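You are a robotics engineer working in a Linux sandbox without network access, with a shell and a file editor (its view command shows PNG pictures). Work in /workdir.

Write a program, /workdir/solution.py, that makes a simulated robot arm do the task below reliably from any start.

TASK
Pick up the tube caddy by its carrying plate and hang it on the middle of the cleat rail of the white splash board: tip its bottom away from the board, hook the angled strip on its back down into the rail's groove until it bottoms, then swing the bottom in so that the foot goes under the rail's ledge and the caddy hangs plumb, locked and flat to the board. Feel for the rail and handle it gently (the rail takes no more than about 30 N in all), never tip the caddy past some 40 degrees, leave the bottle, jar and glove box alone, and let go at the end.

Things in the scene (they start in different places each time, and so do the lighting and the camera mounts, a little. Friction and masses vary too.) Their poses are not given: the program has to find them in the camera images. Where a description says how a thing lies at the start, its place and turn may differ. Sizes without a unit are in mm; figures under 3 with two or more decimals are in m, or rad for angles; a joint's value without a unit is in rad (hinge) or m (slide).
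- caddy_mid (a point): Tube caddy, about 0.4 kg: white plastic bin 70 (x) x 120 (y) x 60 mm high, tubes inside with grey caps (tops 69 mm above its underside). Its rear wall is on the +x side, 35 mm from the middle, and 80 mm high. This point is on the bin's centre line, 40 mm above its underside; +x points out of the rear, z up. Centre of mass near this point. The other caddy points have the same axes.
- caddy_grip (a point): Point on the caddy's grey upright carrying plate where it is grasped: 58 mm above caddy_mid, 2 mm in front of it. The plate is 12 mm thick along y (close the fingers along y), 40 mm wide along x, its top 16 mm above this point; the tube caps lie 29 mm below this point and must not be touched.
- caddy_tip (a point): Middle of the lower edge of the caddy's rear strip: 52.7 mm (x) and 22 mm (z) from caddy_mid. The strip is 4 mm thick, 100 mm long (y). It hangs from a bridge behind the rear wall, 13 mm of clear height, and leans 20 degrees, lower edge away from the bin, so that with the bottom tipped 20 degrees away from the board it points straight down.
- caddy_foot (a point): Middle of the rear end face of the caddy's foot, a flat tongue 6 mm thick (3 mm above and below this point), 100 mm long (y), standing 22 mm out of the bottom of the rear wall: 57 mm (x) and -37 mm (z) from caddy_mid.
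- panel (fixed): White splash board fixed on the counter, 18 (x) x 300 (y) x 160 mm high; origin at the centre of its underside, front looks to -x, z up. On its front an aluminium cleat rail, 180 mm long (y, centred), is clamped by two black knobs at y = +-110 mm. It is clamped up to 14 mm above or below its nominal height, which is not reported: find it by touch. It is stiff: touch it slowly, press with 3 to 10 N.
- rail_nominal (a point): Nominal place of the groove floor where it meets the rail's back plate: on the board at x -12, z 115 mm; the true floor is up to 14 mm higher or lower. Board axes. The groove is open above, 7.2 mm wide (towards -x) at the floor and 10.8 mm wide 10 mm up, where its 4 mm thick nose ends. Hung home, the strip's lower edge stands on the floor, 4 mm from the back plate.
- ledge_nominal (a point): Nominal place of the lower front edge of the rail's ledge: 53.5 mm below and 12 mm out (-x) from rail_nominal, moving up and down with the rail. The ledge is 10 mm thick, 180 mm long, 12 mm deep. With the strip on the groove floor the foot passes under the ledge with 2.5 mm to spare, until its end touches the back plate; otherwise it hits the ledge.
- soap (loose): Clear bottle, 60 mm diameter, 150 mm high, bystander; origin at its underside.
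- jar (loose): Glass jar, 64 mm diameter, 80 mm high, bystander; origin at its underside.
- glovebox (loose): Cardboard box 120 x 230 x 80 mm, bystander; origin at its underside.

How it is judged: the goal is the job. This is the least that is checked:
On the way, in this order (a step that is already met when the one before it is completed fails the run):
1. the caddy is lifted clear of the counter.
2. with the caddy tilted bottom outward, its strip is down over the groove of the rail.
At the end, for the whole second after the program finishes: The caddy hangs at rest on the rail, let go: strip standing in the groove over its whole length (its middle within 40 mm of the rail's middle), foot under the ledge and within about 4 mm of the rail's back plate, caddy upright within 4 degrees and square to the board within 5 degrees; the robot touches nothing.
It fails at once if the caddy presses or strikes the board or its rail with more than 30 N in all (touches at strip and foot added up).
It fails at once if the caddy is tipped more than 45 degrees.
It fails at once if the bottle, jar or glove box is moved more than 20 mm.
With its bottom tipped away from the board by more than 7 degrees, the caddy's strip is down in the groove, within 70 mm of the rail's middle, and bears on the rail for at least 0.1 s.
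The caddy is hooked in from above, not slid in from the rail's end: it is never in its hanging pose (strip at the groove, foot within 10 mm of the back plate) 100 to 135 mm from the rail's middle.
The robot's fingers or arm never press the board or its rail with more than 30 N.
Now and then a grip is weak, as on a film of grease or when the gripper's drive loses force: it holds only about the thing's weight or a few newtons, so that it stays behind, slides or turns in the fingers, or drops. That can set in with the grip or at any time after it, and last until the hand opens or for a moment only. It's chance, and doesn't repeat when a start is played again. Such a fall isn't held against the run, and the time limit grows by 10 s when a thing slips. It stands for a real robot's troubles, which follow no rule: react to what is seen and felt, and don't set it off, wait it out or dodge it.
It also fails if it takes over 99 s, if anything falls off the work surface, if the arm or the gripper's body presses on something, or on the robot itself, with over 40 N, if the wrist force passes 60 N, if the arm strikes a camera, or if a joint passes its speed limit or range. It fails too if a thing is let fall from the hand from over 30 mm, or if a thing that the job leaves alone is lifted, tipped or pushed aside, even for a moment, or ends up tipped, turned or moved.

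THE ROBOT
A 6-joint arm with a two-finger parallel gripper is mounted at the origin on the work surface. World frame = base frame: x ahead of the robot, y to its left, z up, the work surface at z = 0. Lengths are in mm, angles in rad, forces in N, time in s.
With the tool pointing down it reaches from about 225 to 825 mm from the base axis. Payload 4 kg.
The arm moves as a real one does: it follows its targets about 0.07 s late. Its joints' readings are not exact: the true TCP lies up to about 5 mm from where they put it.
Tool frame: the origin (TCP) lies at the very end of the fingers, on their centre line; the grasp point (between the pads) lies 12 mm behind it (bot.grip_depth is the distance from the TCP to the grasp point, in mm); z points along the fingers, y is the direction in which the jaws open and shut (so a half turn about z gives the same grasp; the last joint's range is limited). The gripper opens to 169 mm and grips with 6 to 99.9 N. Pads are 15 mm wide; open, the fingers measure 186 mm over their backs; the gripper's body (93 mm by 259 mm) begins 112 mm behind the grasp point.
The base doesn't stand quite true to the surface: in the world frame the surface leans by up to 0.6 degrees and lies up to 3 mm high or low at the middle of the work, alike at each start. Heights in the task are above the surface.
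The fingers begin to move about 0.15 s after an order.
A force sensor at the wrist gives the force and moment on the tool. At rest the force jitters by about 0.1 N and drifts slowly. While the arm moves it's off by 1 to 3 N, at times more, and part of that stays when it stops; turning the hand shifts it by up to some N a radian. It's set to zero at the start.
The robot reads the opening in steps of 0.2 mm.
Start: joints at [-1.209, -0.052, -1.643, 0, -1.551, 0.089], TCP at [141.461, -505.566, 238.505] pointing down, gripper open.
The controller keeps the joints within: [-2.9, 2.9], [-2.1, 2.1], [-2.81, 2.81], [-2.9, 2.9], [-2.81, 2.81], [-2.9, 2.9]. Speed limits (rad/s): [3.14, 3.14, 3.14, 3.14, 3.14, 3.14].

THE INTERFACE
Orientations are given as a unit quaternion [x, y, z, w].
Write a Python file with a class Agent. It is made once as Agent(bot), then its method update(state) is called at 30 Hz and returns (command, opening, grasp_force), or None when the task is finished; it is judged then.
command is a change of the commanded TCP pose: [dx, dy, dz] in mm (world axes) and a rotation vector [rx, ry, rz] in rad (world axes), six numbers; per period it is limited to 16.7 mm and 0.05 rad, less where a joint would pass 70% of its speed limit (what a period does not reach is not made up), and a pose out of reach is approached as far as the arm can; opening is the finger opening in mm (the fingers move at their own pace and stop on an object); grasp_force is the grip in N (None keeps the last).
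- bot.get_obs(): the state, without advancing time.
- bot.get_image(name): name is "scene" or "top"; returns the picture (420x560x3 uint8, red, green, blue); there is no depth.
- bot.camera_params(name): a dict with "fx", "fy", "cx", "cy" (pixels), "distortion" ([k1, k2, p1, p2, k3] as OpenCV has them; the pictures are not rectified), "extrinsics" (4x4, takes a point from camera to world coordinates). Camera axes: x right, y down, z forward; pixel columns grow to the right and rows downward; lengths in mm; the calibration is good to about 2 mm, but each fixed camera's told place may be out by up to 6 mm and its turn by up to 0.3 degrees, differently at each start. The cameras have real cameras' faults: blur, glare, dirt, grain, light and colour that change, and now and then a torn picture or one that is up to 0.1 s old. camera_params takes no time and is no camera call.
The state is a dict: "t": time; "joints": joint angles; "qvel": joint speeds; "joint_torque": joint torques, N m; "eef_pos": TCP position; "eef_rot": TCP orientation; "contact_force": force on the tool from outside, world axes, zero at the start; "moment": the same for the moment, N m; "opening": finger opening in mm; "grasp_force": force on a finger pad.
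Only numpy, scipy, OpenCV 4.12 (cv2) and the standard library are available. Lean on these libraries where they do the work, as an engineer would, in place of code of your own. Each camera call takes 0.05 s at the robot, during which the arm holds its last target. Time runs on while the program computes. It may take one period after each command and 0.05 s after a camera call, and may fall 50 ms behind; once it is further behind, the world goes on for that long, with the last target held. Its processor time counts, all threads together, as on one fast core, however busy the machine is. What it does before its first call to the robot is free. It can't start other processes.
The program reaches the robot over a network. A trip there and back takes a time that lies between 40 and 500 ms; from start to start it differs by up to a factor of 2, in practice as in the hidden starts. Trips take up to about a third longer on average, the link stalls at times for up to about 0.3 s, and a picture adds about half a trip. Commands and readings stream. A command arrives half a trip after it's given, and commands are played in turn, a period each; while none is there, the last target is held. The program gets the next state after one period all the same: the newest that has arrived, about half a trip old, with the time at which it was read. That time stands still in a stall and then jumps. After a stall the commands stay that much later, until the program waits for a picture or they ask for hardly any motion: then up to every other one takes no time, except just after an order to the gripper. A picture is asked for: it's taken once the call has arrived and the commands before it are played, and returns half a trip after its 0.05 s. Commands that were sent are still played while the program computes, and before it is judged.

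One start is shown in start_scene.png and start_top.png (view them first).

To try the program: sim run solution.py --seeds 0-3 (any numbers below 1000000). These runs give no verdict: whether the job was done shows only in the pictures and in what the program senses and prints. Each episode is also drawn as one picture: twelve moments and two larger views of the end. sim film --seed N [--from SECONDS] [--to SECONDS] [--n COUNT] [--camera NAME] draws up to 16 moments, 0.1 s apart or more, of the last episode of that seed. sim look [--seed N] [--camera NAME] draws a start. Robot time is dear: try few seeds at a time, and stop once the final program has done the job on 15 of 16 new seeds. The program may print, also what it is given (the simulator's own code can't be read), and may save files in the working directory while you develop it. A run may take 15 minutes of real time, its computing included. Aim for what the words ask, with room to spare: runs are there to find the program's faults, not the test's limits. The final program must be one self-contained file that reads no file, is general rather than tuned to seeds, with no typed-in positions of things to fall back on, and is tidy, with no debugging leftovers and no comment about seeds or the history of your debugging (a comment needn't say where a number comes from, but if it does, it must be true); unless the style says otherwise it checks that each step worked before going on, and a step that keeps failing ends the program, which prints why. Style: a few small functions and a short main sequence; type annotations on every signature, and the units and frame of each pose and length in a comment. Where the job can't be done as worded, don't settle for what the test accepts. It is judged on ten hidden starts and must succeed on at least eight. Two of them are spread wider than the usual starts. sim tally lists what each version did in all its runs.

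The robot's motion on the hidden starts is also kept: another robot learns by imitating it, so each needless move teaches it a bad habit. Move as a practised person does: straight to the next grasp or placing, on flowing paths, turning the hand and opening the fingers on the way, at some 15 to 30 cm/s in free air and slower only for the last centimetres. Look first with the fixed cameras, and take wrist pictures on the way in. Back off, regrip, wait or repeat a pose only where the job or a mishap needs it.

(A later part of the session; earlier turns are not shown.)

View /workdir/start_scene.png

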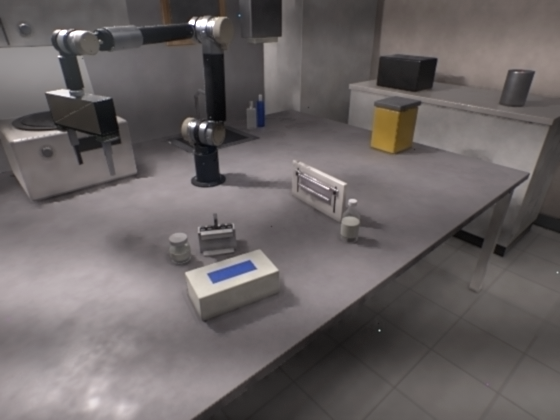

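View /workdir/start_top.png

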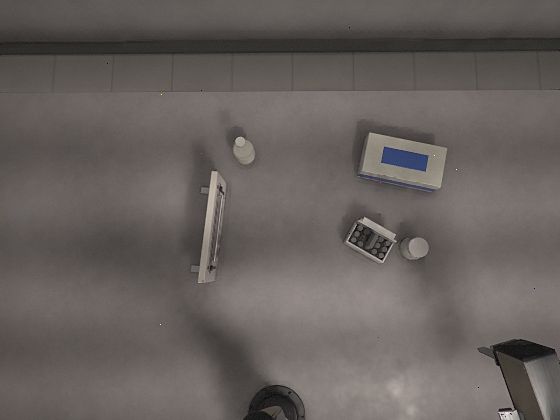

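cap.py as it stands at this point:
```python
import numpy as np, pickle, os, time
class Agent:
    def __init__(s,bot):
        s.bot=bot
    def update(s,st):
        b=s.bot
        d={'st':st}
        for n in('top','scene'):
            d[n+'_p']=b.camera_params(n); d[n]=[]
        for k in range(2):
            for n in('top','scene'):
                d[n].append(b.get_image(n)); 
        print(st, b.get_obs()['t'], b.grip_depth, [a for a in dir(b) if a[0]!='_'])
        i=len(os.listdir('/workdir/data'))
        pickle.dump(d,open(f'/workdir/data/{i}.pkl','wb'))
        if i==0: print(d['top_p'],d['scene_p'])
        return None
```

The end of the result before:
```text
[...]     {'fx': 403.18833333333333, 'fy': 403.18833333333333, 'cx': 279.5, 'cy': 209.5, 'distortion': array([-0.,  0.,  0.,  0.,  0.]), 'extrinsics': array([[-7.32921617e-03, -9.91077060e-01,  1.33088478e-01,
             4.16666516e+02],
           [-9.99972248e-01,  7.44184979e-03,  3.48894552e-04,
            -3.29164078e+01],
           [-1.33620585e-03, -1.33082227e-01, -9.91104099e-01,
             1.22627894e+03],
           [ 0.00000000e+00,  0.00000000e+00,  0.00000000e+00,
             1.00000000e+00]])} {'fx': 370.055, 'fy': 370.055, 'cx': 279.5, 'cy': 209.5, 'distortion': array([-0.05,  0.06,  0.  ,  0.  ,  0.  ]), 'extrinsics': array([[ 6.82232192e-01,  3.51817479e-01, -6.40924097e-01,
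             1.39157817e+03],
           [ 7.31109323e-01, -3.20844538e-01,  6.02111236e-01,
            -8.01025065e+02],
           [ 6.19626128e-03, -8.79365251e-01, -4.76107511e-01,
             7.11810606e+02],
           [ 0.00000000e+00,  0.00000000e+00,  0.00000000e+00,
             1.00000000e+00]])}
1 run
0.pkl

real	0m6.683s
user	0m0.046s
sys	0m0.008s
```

```bash
cd /workdir; sed -i '/print(st/d' cap.py; for s in $(seq 1 15); do sim run cap.py --seeds $s-$s | head -1; done; ls data; python3 -c "
import pickle,numpy as np,cv2
np.set_printoptions(precision=3,suppress=True,linewidth=200)
T=[];S=[]
for i in range(16):
    d=pickle.load(open(f'data/{i}.pkl','rb'))
    print(i,d['top_p']['fx'],d['top_p']['extrinsics'][:3,3],d['top_p']['extrinsics'][:3,2],d['scene_p']['fx'],d['scene_p']['extrinsics'][:3,3],d['st']['eef_pos'])
    T.append(d['top'][0][...,::-1]);S.append(d['scene'][0][...,::-1])
for n,L in(('t',T),('s',S)): cv2.imwrite(n+'.png',np.vstack([np.hstack(L[i:i+4]) for i in range(0,16,4)]))
"
```

View /workdir/t.png

View /workdir/s.png

```text
seed 1: ran (2.93 s)
seed 2: ran (3.05 s)
seed 3: ran (2.97 s)
seed 4: ran (2.92 s)
seed 5: ran (2.83 s)
seed 6: ran (2.82 s)
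seed 7: ran (3.52 s)
seed 8: ran (3.28 s)
seed 9: ran (3.36 s)
seed 10: ran (2.98 s)
seed 11: ran (2.98 s)
seed 12: ran (3.07 s)
seed 13: ran (2.61 s)
seed 14: ran (3.33 s)
seed 15: ran (2.95 s)
0.pkl
1.pkl
10.pkl
11.pkl
12.pkl
13.pkl
14.pkl
15.pkl
2.pkl
3.pkl
4.pkl
5.pkl
6.pkl
7.pkl
8.pkl
9.pkl
0 403.18833333333333 [ 416.667  -32.916 1226.279] [ 0.133  0.    -0.991] 370.055 [1391.578 -801.025  711.811] [ 143.65  -505.309  236.994]
1 403.18833333333333 [ 399.128  -22.412 1247.345] [ 0.142  0.004 -0.99 ] 370.055 [1394.431 -822.315  673.372] [ 143.65  -505.306  236.987]
2 403.18833333333333 [ 410.549   -5.474 1252.727] [ 0.138 -0.021 -0.99 ] 370.055 [1410.909 -794.822  697.63 ] [ 143.655 -505.303  236.989]
3 403.18833333333333 [ 423.577  -22.275 1253.603] [ 0.107  0.013 -0.994] 370.055 [1410.131 -810.267  698.854] [ 143.653 -505.307  236.986]
4 403.18833333333333 [ 400.178  -35.526 1250.693] [ 0.144  0.019 -0.989] 370.055 [1407.702 -785.183  698.571] [ 143.654 -505.306  236.988]
5 403.18833333333333 [ 409.095  -10.54  1238.46 ] [ 0.129 -0.016 -0.992] 370.055 [1397.932 -813.184  697.655] [ 143.65  -505.308  236.991]
6 403.18833333333333 [ 436.258  -36.545 1240.828] [ 0.117  0.002 -0.993] 370.055 [1393.252 -806.8    704.336] [ 143.646 -505.304  236.991]
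7 403.18833333333333 [ 395.949  -31.787 1231.326] [ 0.145  0.02  -0.989] 370.055 [1385.888 -818.08   672.711] [ 143.645 -505.308  236.987]
8 403.18833333333333 [ 431.087  -13.935 1243.298] [ 0.116 -0.022 -0.993] 370.055 [1424.946 -801.681  672.5  ] [ 143.652 -505.303  236.983]
9 403.18833333333333 [ 409.486  -23.123 1252.051] [ 0.142 -0.002 -0.99 ] 370.055 [1399.166 -793.909  684.563] [ 143.66  -505.304  236.996]
10 403.18833333333333 [ 435.918  -32.162 1257.655] [ 0.094 -0.003 -0.996] 370.055 [1394.76  -796.068  695.947] [ 143.654 -505.306  236.984]
11 403.18833333333333 [ 406.073  -30.588 1257.884] [ 0.134  0.017 -0.991] 370.055 [1386.338 -784.558  696.889] [ 143.649 -505.305  236.985]
12 403.18833333333333 [ 418.726  -15.774 1240.58 ] [ 0.128 -0.011 -0.992] 370.055 [1398.091 -795.229  707.528] [ 143.653 -505.306  236.985]
13 403.18833333333333 [ 433.405  -25.292 1254.027] [ 0.112  0.005 -0.994] 370.055 [1415.762 -799.873  701.247] [ 143.655 -505.306  236.991]
14 403.18833333333333 [ 430.286  -22.829 1244.87 ] [ 0.099 -0.004 -0.995] 370.055 [1410.385 -811.206  691.009] [ 143.648 -505.308  236.979]
15 403.18833333333333 [ 406.538  -18.483 1252.658] [ 0.126  0.01  -0.992] 370.055 [1393.583 -825.629  683.264] [ 143.648 -505.304  236.986]
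```

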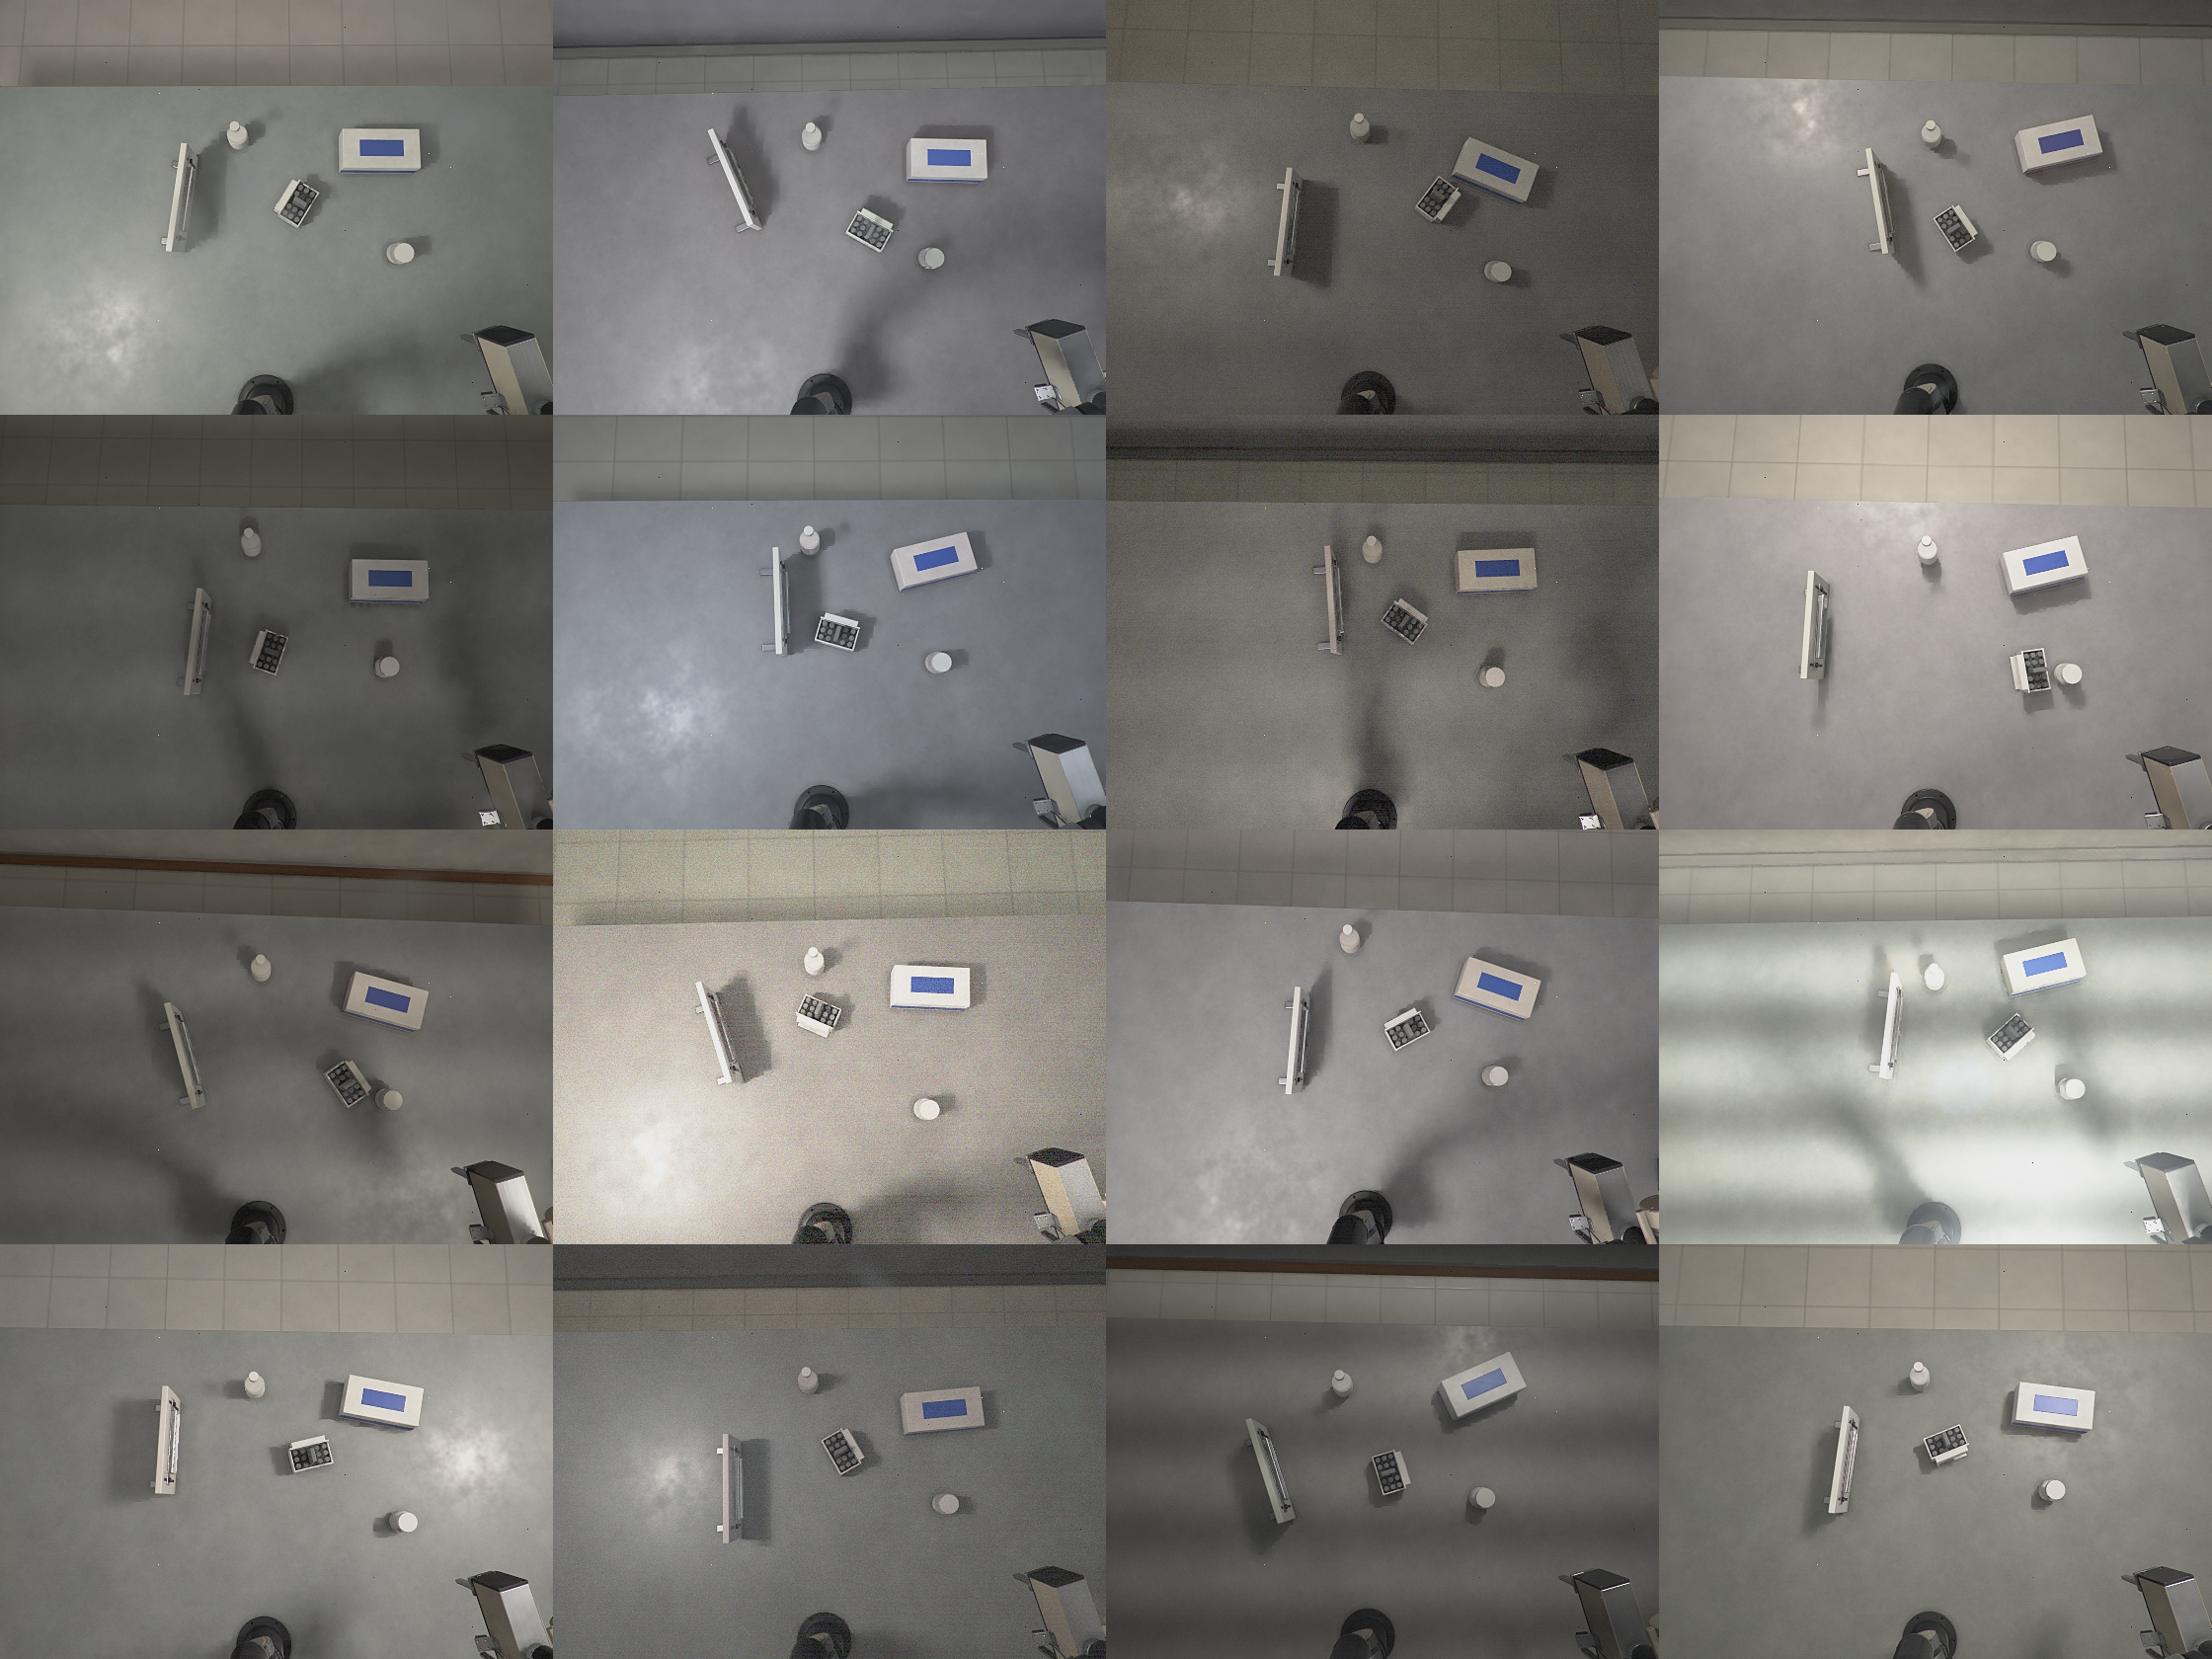

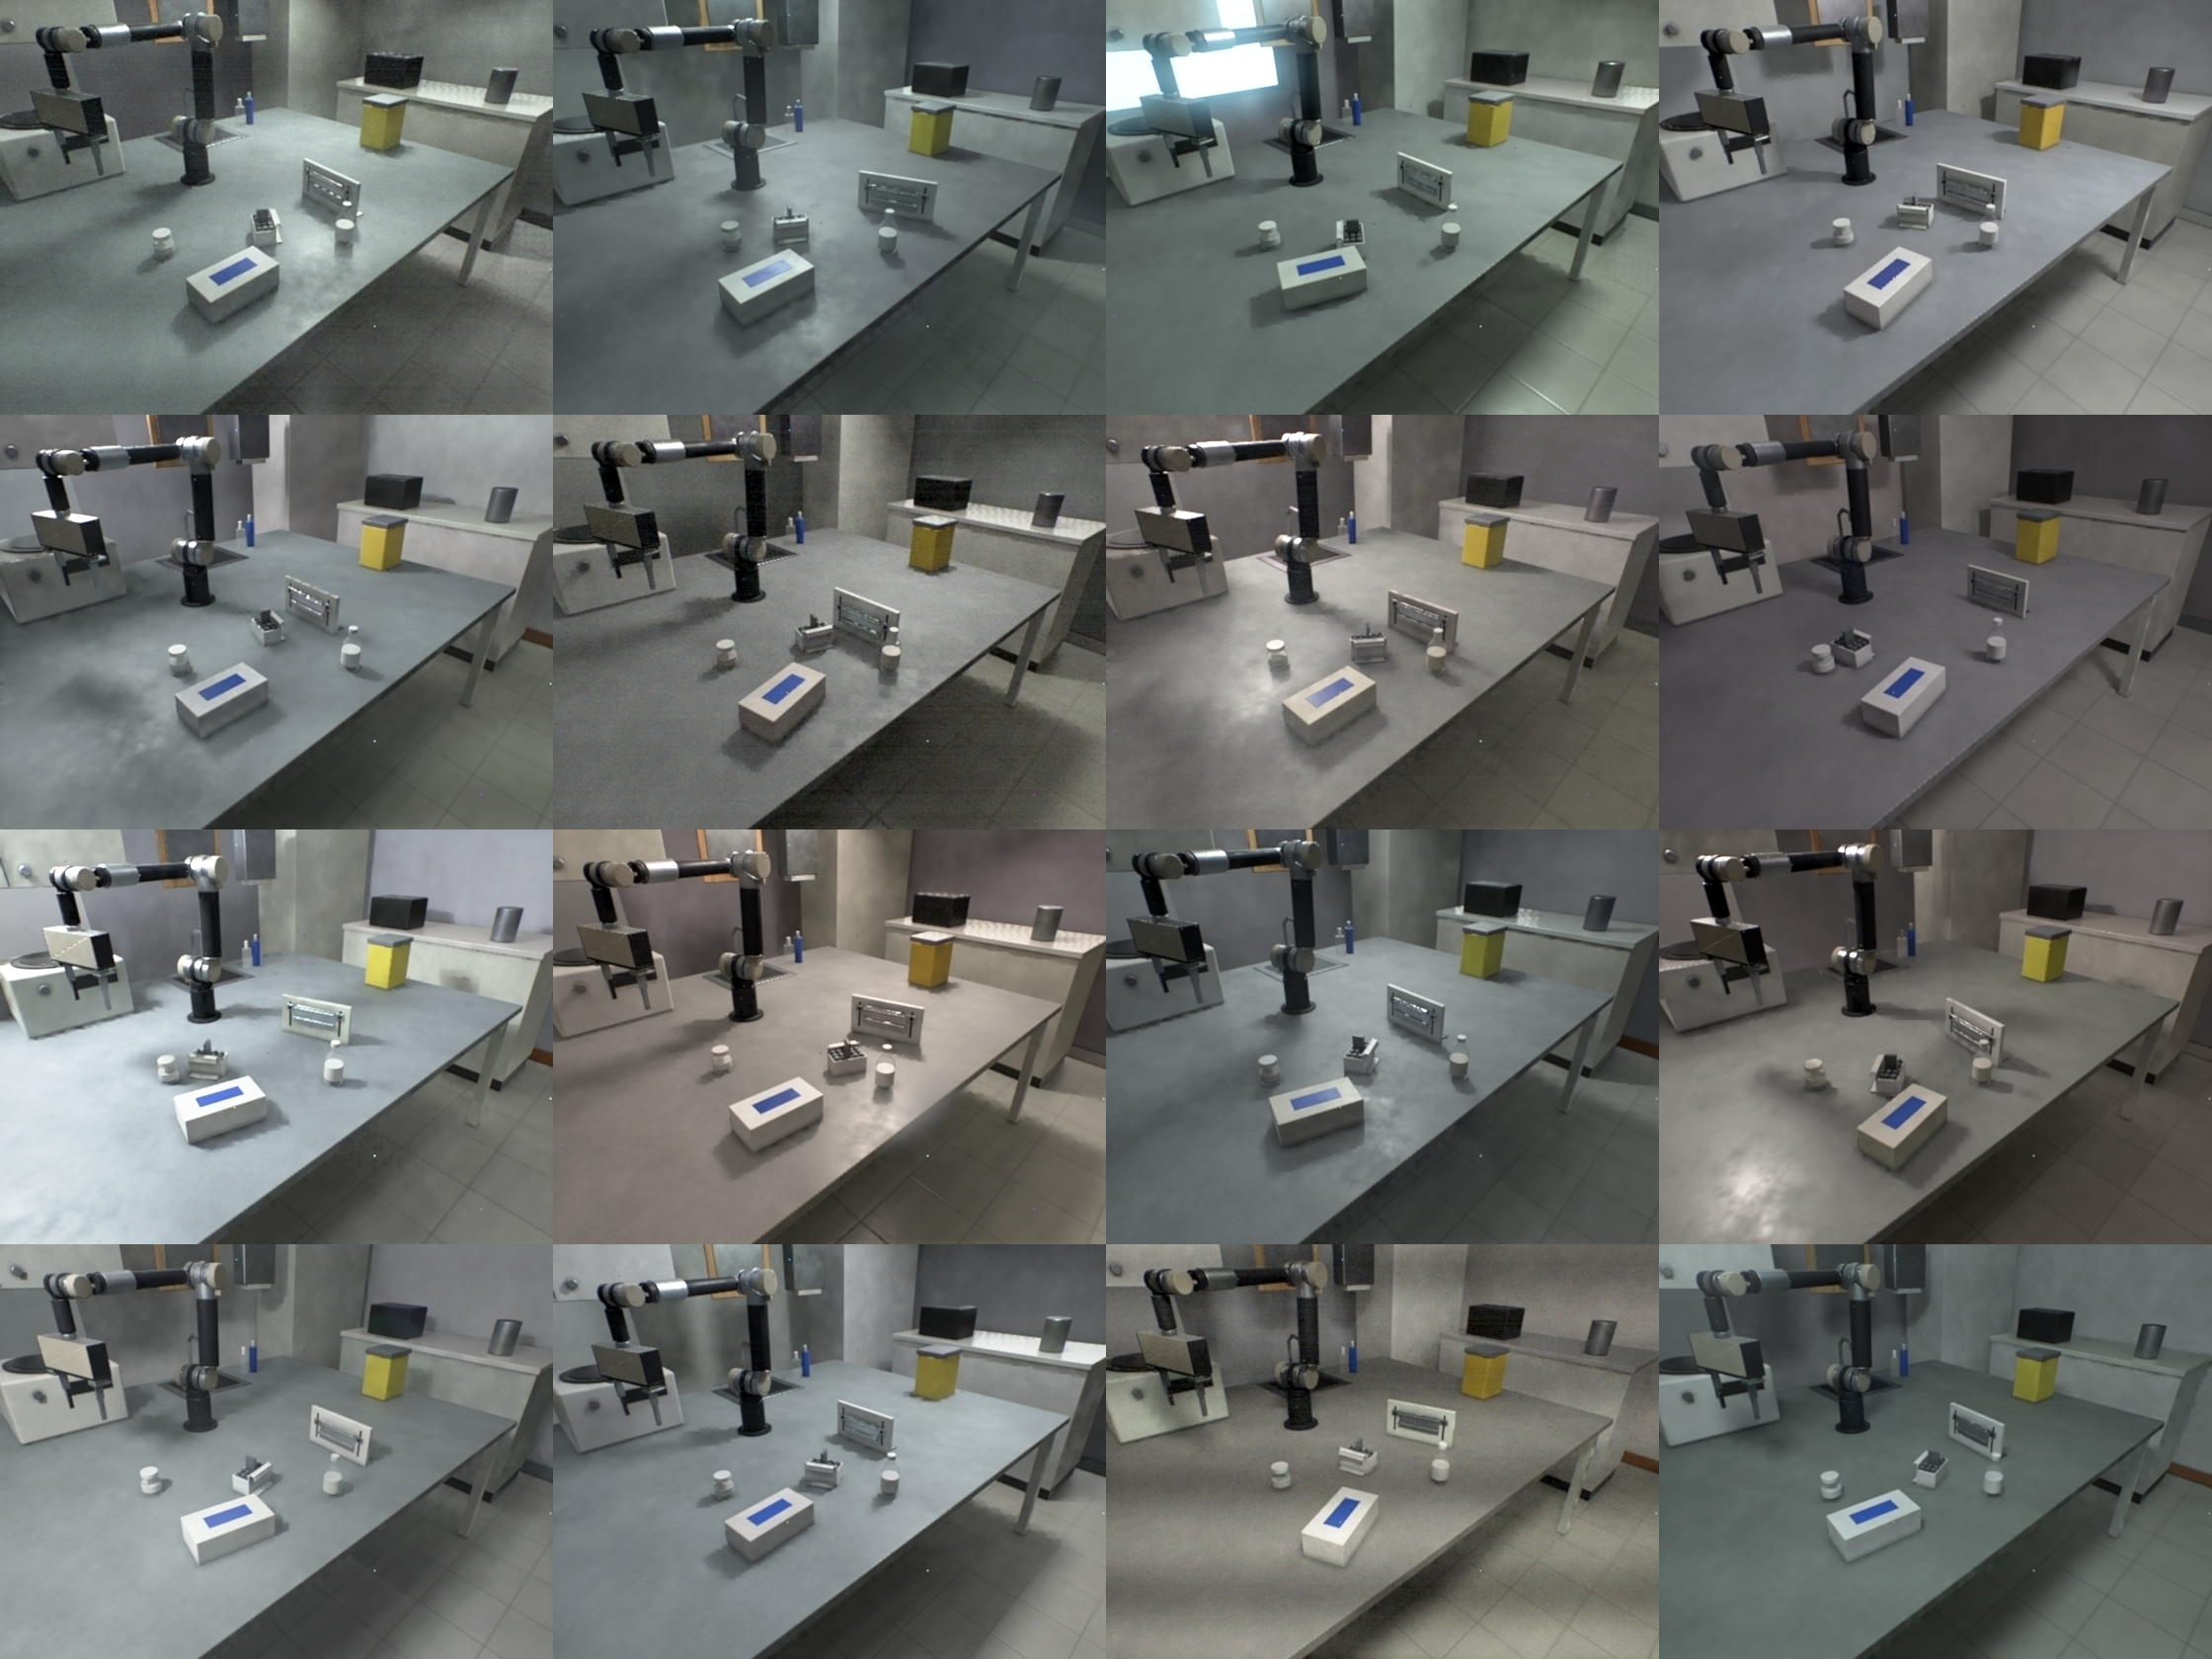

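```bash
cd /workdir; cat > v0.py <<'E'
import pickle,numpy as np,cv2,time
def proj(P,p):
    E=np.linalg.inv(p['extrinsics']);q=P@E[:3,:3].T+E[:3,3]
    x=q[...,:2]/q[...,2:];r=(x**2).sum(-1,keepdims=True);k=p['distortion']
    return x*(1+k[0]*r+k[1]*r*r)*p['fx']+[p['cx'],p['cy']]
def plan(g,p,z,cell=3.):
    X,Y=np.meshgrid(np.arange(150,900,cell),np.arange(-550,550,cell))
    uv=proj(np.dstack([X,Y,X*0+z]),p).astype('f')
    return cv2.remap(g,uv,None,cv2.INTER_LINEAR,borderMode=cv2.BORDER_REPLICATE)
def tmpl(rects,yaw,half,cell=3.):
    a=np.arange(-half,half+1,cell);X,Y=np.meshgrid(a,a);c,s=np.cos(yaw),np.sin(yaw)
    x,y=c*X+s*Y,-s*X+c*Y;T=np.zeros_like(X)
    for x0,x1,h,v in rects:
        w=np.clip((np.minimum(x-x0,x1-x))/cell+.5,0,1)*np.clip((h-abs(y))/cell+.5,0,1);T=T*(1-w)+v*w
    return T.astype('f')
def hp(g,s): return cv2.GaussianBlur(g,(0,0),.8)-cv2.GaussianBlur(g,(0,0),s)
def find(g,p,z,rects,half,yaws):
    I=hp(plan(np.log(g+8),p,z),5);best=(-1,)
    for yw in yaws:
        T=hp(tmpl(rects,yw,half),5);r=cv2.matchTemplate(I,T,cv2.TM_CCORR)/np.linalg.norm(T);_,m,_,l=cv2.minMaxLoc(r)
        if m>best[0]:best=(m,150+l[0]*3+half,-550+l[1]*3+half,yw)
    return best
if __name__=='__main__':
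  C=[];B=[];F=[];R=[]
  for i in range(16):
    d=pickle.load(open(f'data/{i}.pkl','rb'));g=np.mean(d['top'],axis=(0,3)).astype('f');p=d['top_p']
    t=time.time()
    c=find(g,p,65,[(-36,36,61,1),(-32,32,57,-1),(32,54,50,1)],84,np.radians(np.arange(0,360,6)))
    b=find(g,p,160,[(-9,9,150,1)],168,np.radians(np.arange(40,140,1.5)))
    print(i,np.round(c,2),np.round(b,2),time.time()-t);R.append((c,b))
    def crop(g,p,o,f):
        P=f();cs,sn=np.cos(o[3]),np.sin(o[3]);P=P@np.array([[cs,sn,0],[-sn,cs,0],[0,0,1]])+[o[1],o[2],0]
        I=cv2.remap(g,proj(P,p).astype('f'),None,cv2.INTER_CUBIC);return np.clip((I-I.mean())/I.std()*50+128,0,255)
    a=np.arange(-90,90,.5);X,Y=np.meshgrid(a,a)
    C.append(crop(g,p,c,lambda:np.dstack([X,Y,X*0+65])))
    Y2,Z2=np.meshgrid(np.arange(180,-180,-.75),np.arange(190,-20,-.75))
    F.append(crop(np.mean(d['scene'],axis=(0,3)).astype('f'),d['scene_p'],b,lambda:np.dstack([Y2*0-12,Y2,Z2])))
  C[-1]=np.mean(C,0)
  for n,L in(('t',C),('s',F)): cv2.imwrite(n+'.png',np.vstack([np.hstack(L[i:i+4]) for i in range(0,16,4)]))
  pickle.dump(R,open('coarse.pkl','wb'))
E
python3 v0.py
```

View /workdir/t.png

View /workdir/s.png

```text
0 [  6.58 582.   -97.     1.05] [  6.06 591.   239.     1.46] 0.49399232864379883
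1 [   6.54  495.   -133.      5.76] [  8.8  648.   257.     1.98] 0.505047082901001
2 [   8.11  606.   -193.      4.08] [  7.44 522.   242.     1.51] 0.39420080184936523
3 [  6.78 489.   -61.     5.34] [  6.46 558.   155.     1.77] 0.43280625343322754
4 [  7.74 480.     2.     1.26] [  5.26 507.   212.     1.48] 0.45620155334472656
5 [  7.38 525.   -52.     5.97] [  7.34 612.   113.     1.61] 0.4345834255218506
6 [  6.6  573.   -97.     5.65] [  6.66 630.   110.     1.67] 0.3933413028717041
7 [   5.49  435.   -304.      1.78] [  5.85 540.   338.     1.59] 0.45980238914489746
8 [   5.76  435.   -250.      5.34] [  7.29 507.   221.     1.88] 0.44522976875305176
9 [  5.3  660.     5.     2.72] [  5.33 591.   296.     1.88] 0.45072317123413086
10 [ 7.64e+00  5.67e+02 -1.09e+02  5.20e-01] [  7.14 525.   209.     1.54] 0.44397521018981934
11 [   4.46  573.   -238.      3.87] [  4.93 588.   119.     1.46] 0.45033860206604004
12 [ 7.44e+00  5.58e+02 -1.33e+02  2.10e-01] [  6.5  591.   284.     1.54] 0.4241824150085449
13 [  6.89 567.   -52.     5.24] [  4.68 459.   266.     1.59] 0.42109131813049316
14 [  6.25 486.   -49.     5.03] [  7.59 480.   290.     1.93] 0.45227789878845215
15 [  6.62 591.   -37.     3.56] [  8.27 522.   257.     1.48] 0.4850039482116699
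[ WARN:0@10.048] global loadsave.cpp:1063 imwrite_ Unsupported depth image for selected encoder is fallbacked to CV_8U.
```

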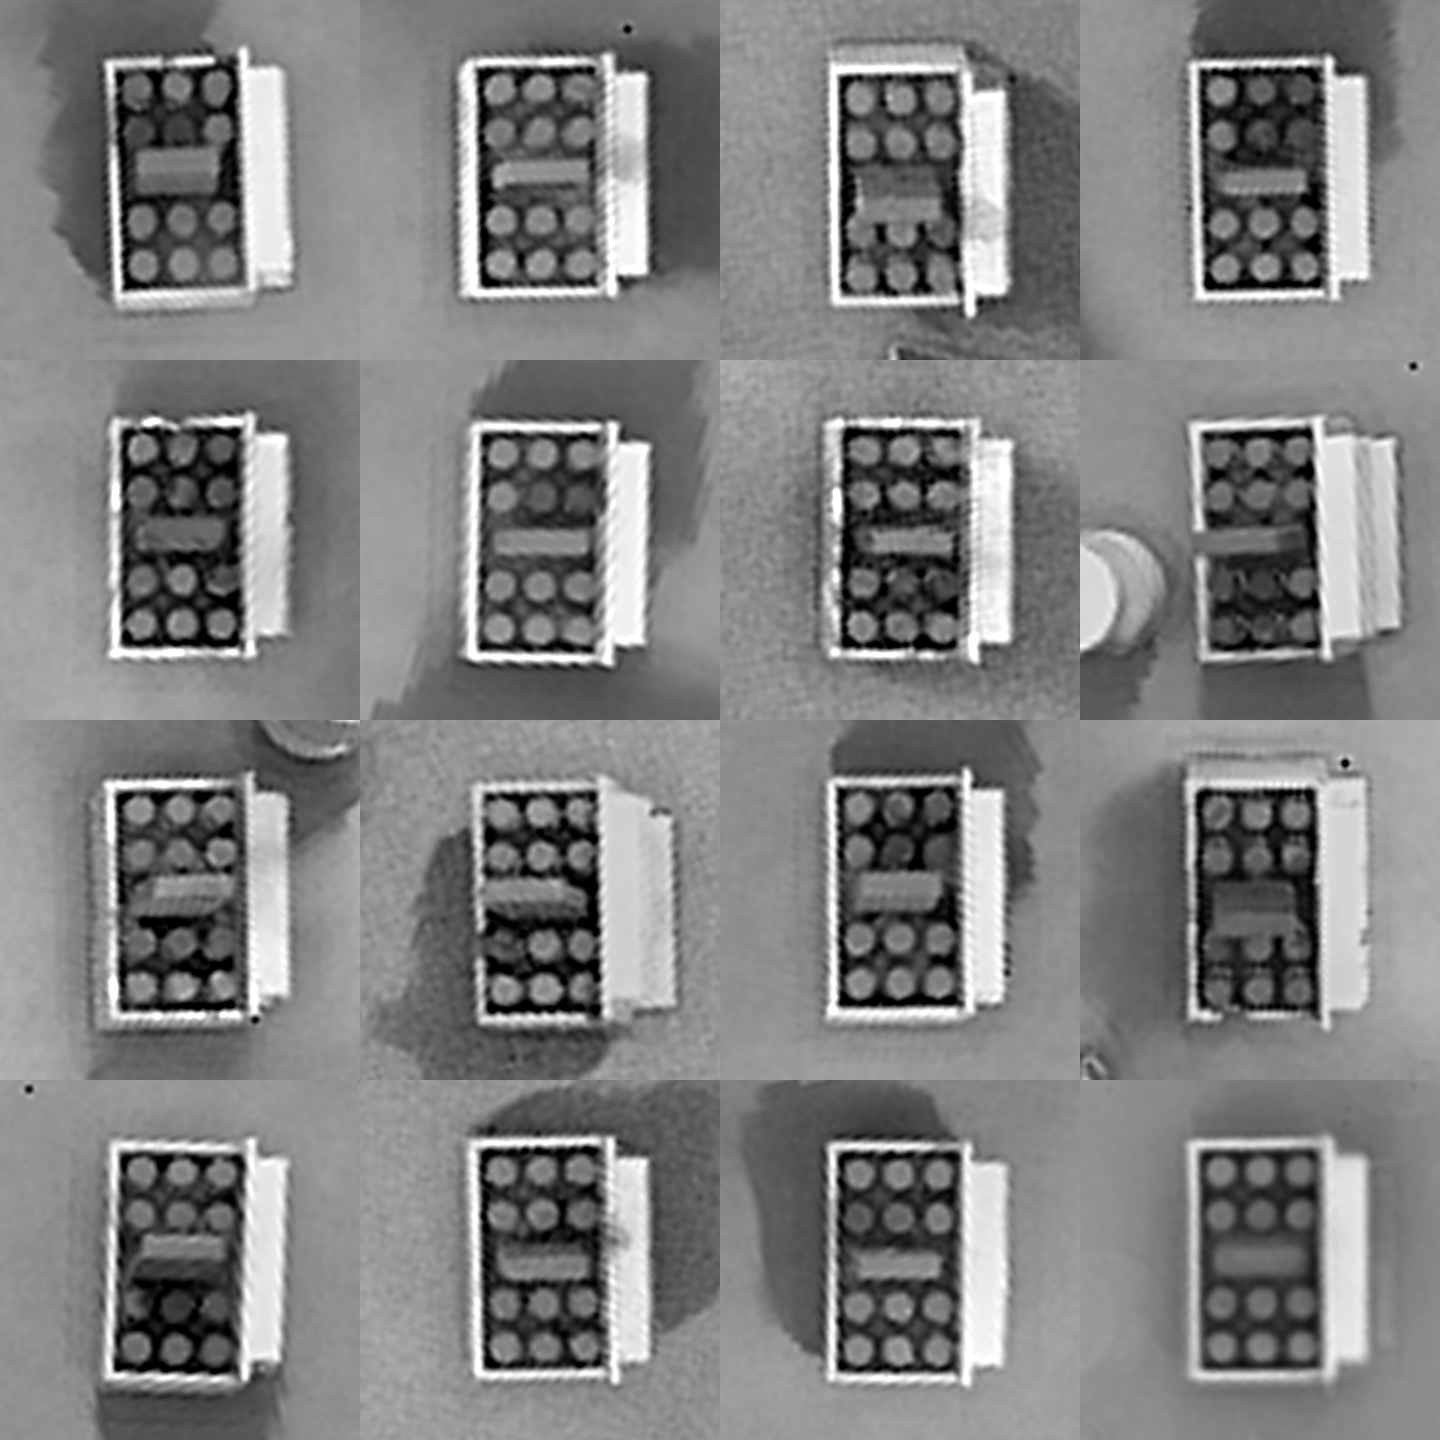

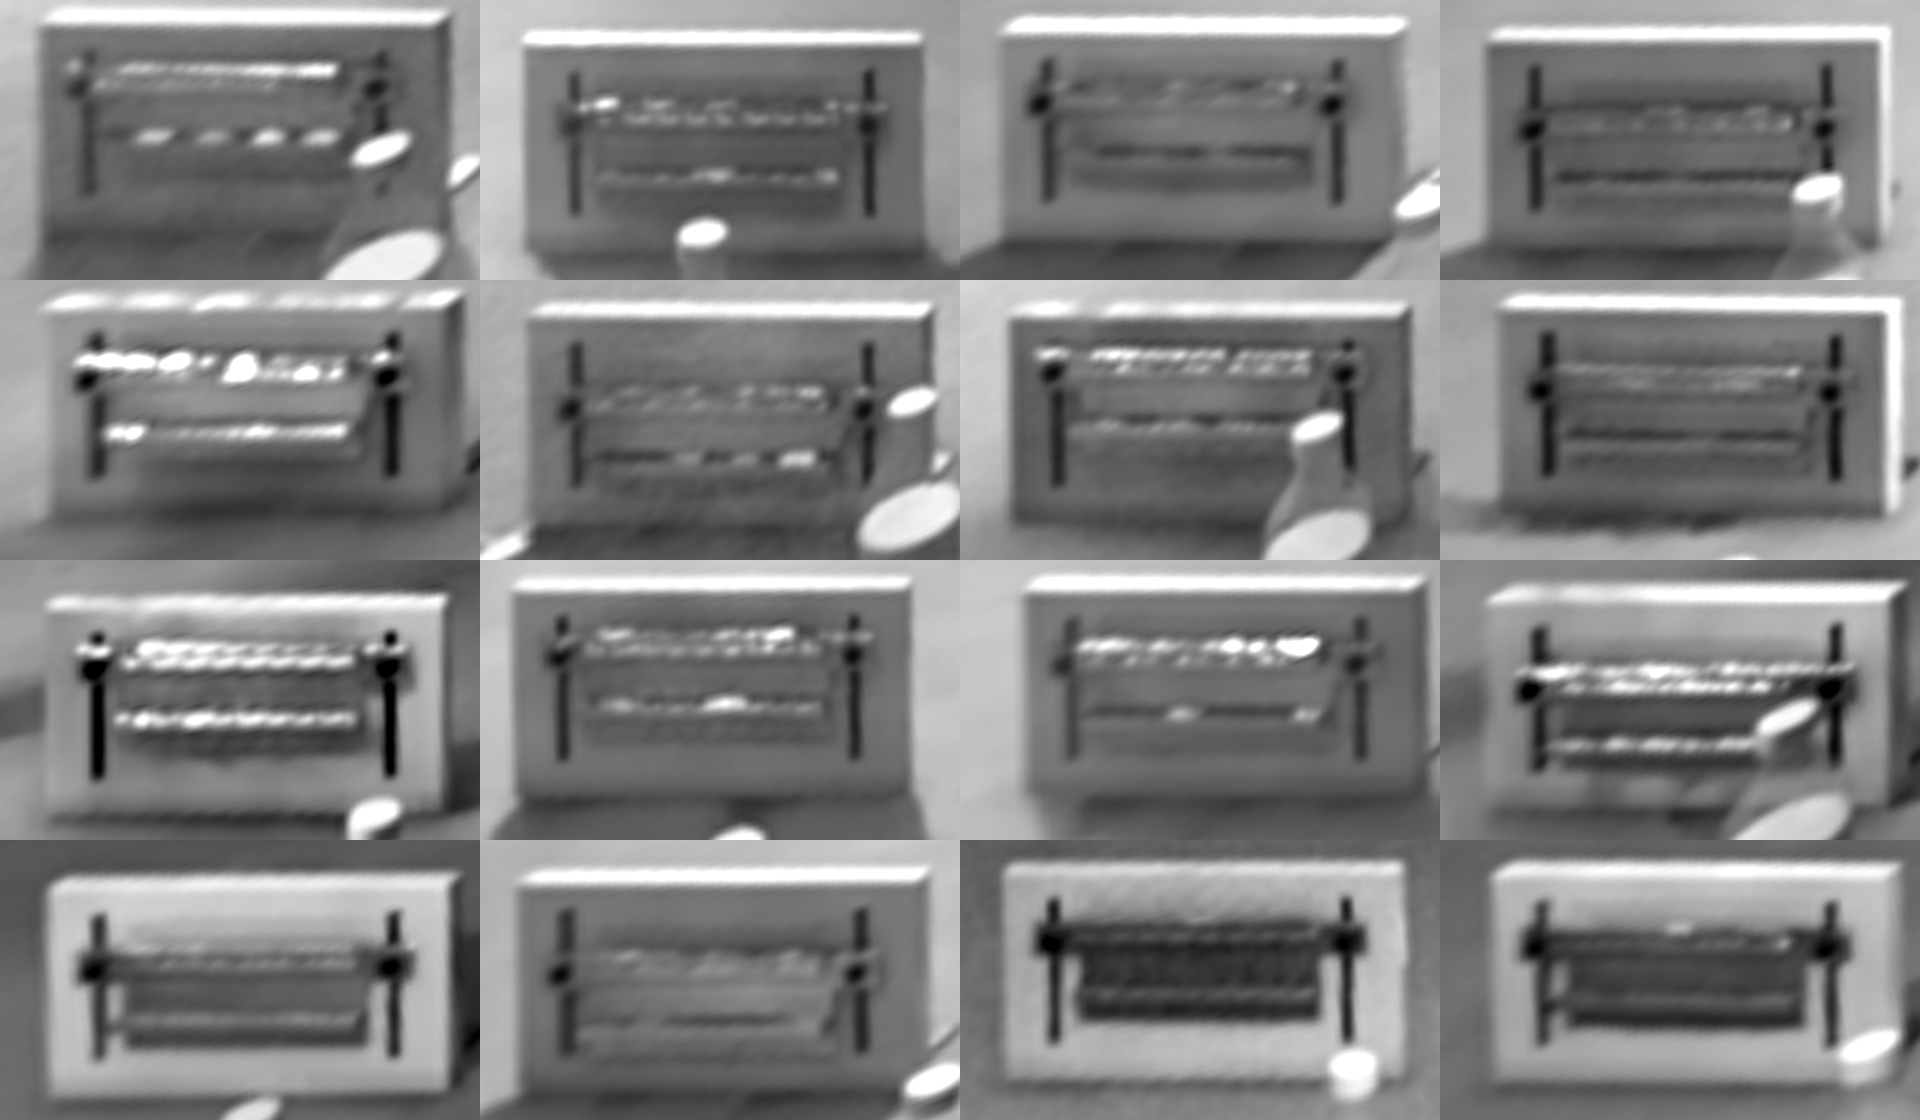

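```bash
cd /workdir; cat > v1.py <<'E'
from v0 import *
T=[];S=[]
for i in range(12):
    d=pickle.load(open(f'data/{i}.pkl','rb'))
    for n,L in(('top',T),('scene',S)):
        g=np.mean(d[n],axis=(0,3)).astype('f');p=d[n+'_p'];u=proj(np.zeros(3),p)
        I=cv2.getRectSubPix(g,(80,70),(float(u[0]),float(u[1]-10)));I=cv2.resize(I,None,fx=5,fy=5,interpolation=cv2.INTER_CUBIC)
        I=np.clip(I/np.percentile(I,90),0,1)**.6*255;I=cv2.cvtColor(I.astype('u1'),8)
        a=np.linspace(0,6.28,24)
        for q in proj(np.c_[80*np.cos(a),80*np.sin(a),a*0],p): cv2.circle(I,tuple(((q-u+[40,45])*5).astype(int)),1,(0,0,255),-1)
        L.append(I)
L=T[:8]+S[:8]
cv2.imwrite('t.png',np.vstack([np.hstack(L[i:i+4]) for i in range(0,16,4)]))
E
python3 v1.py
```

View /workdir/t.png

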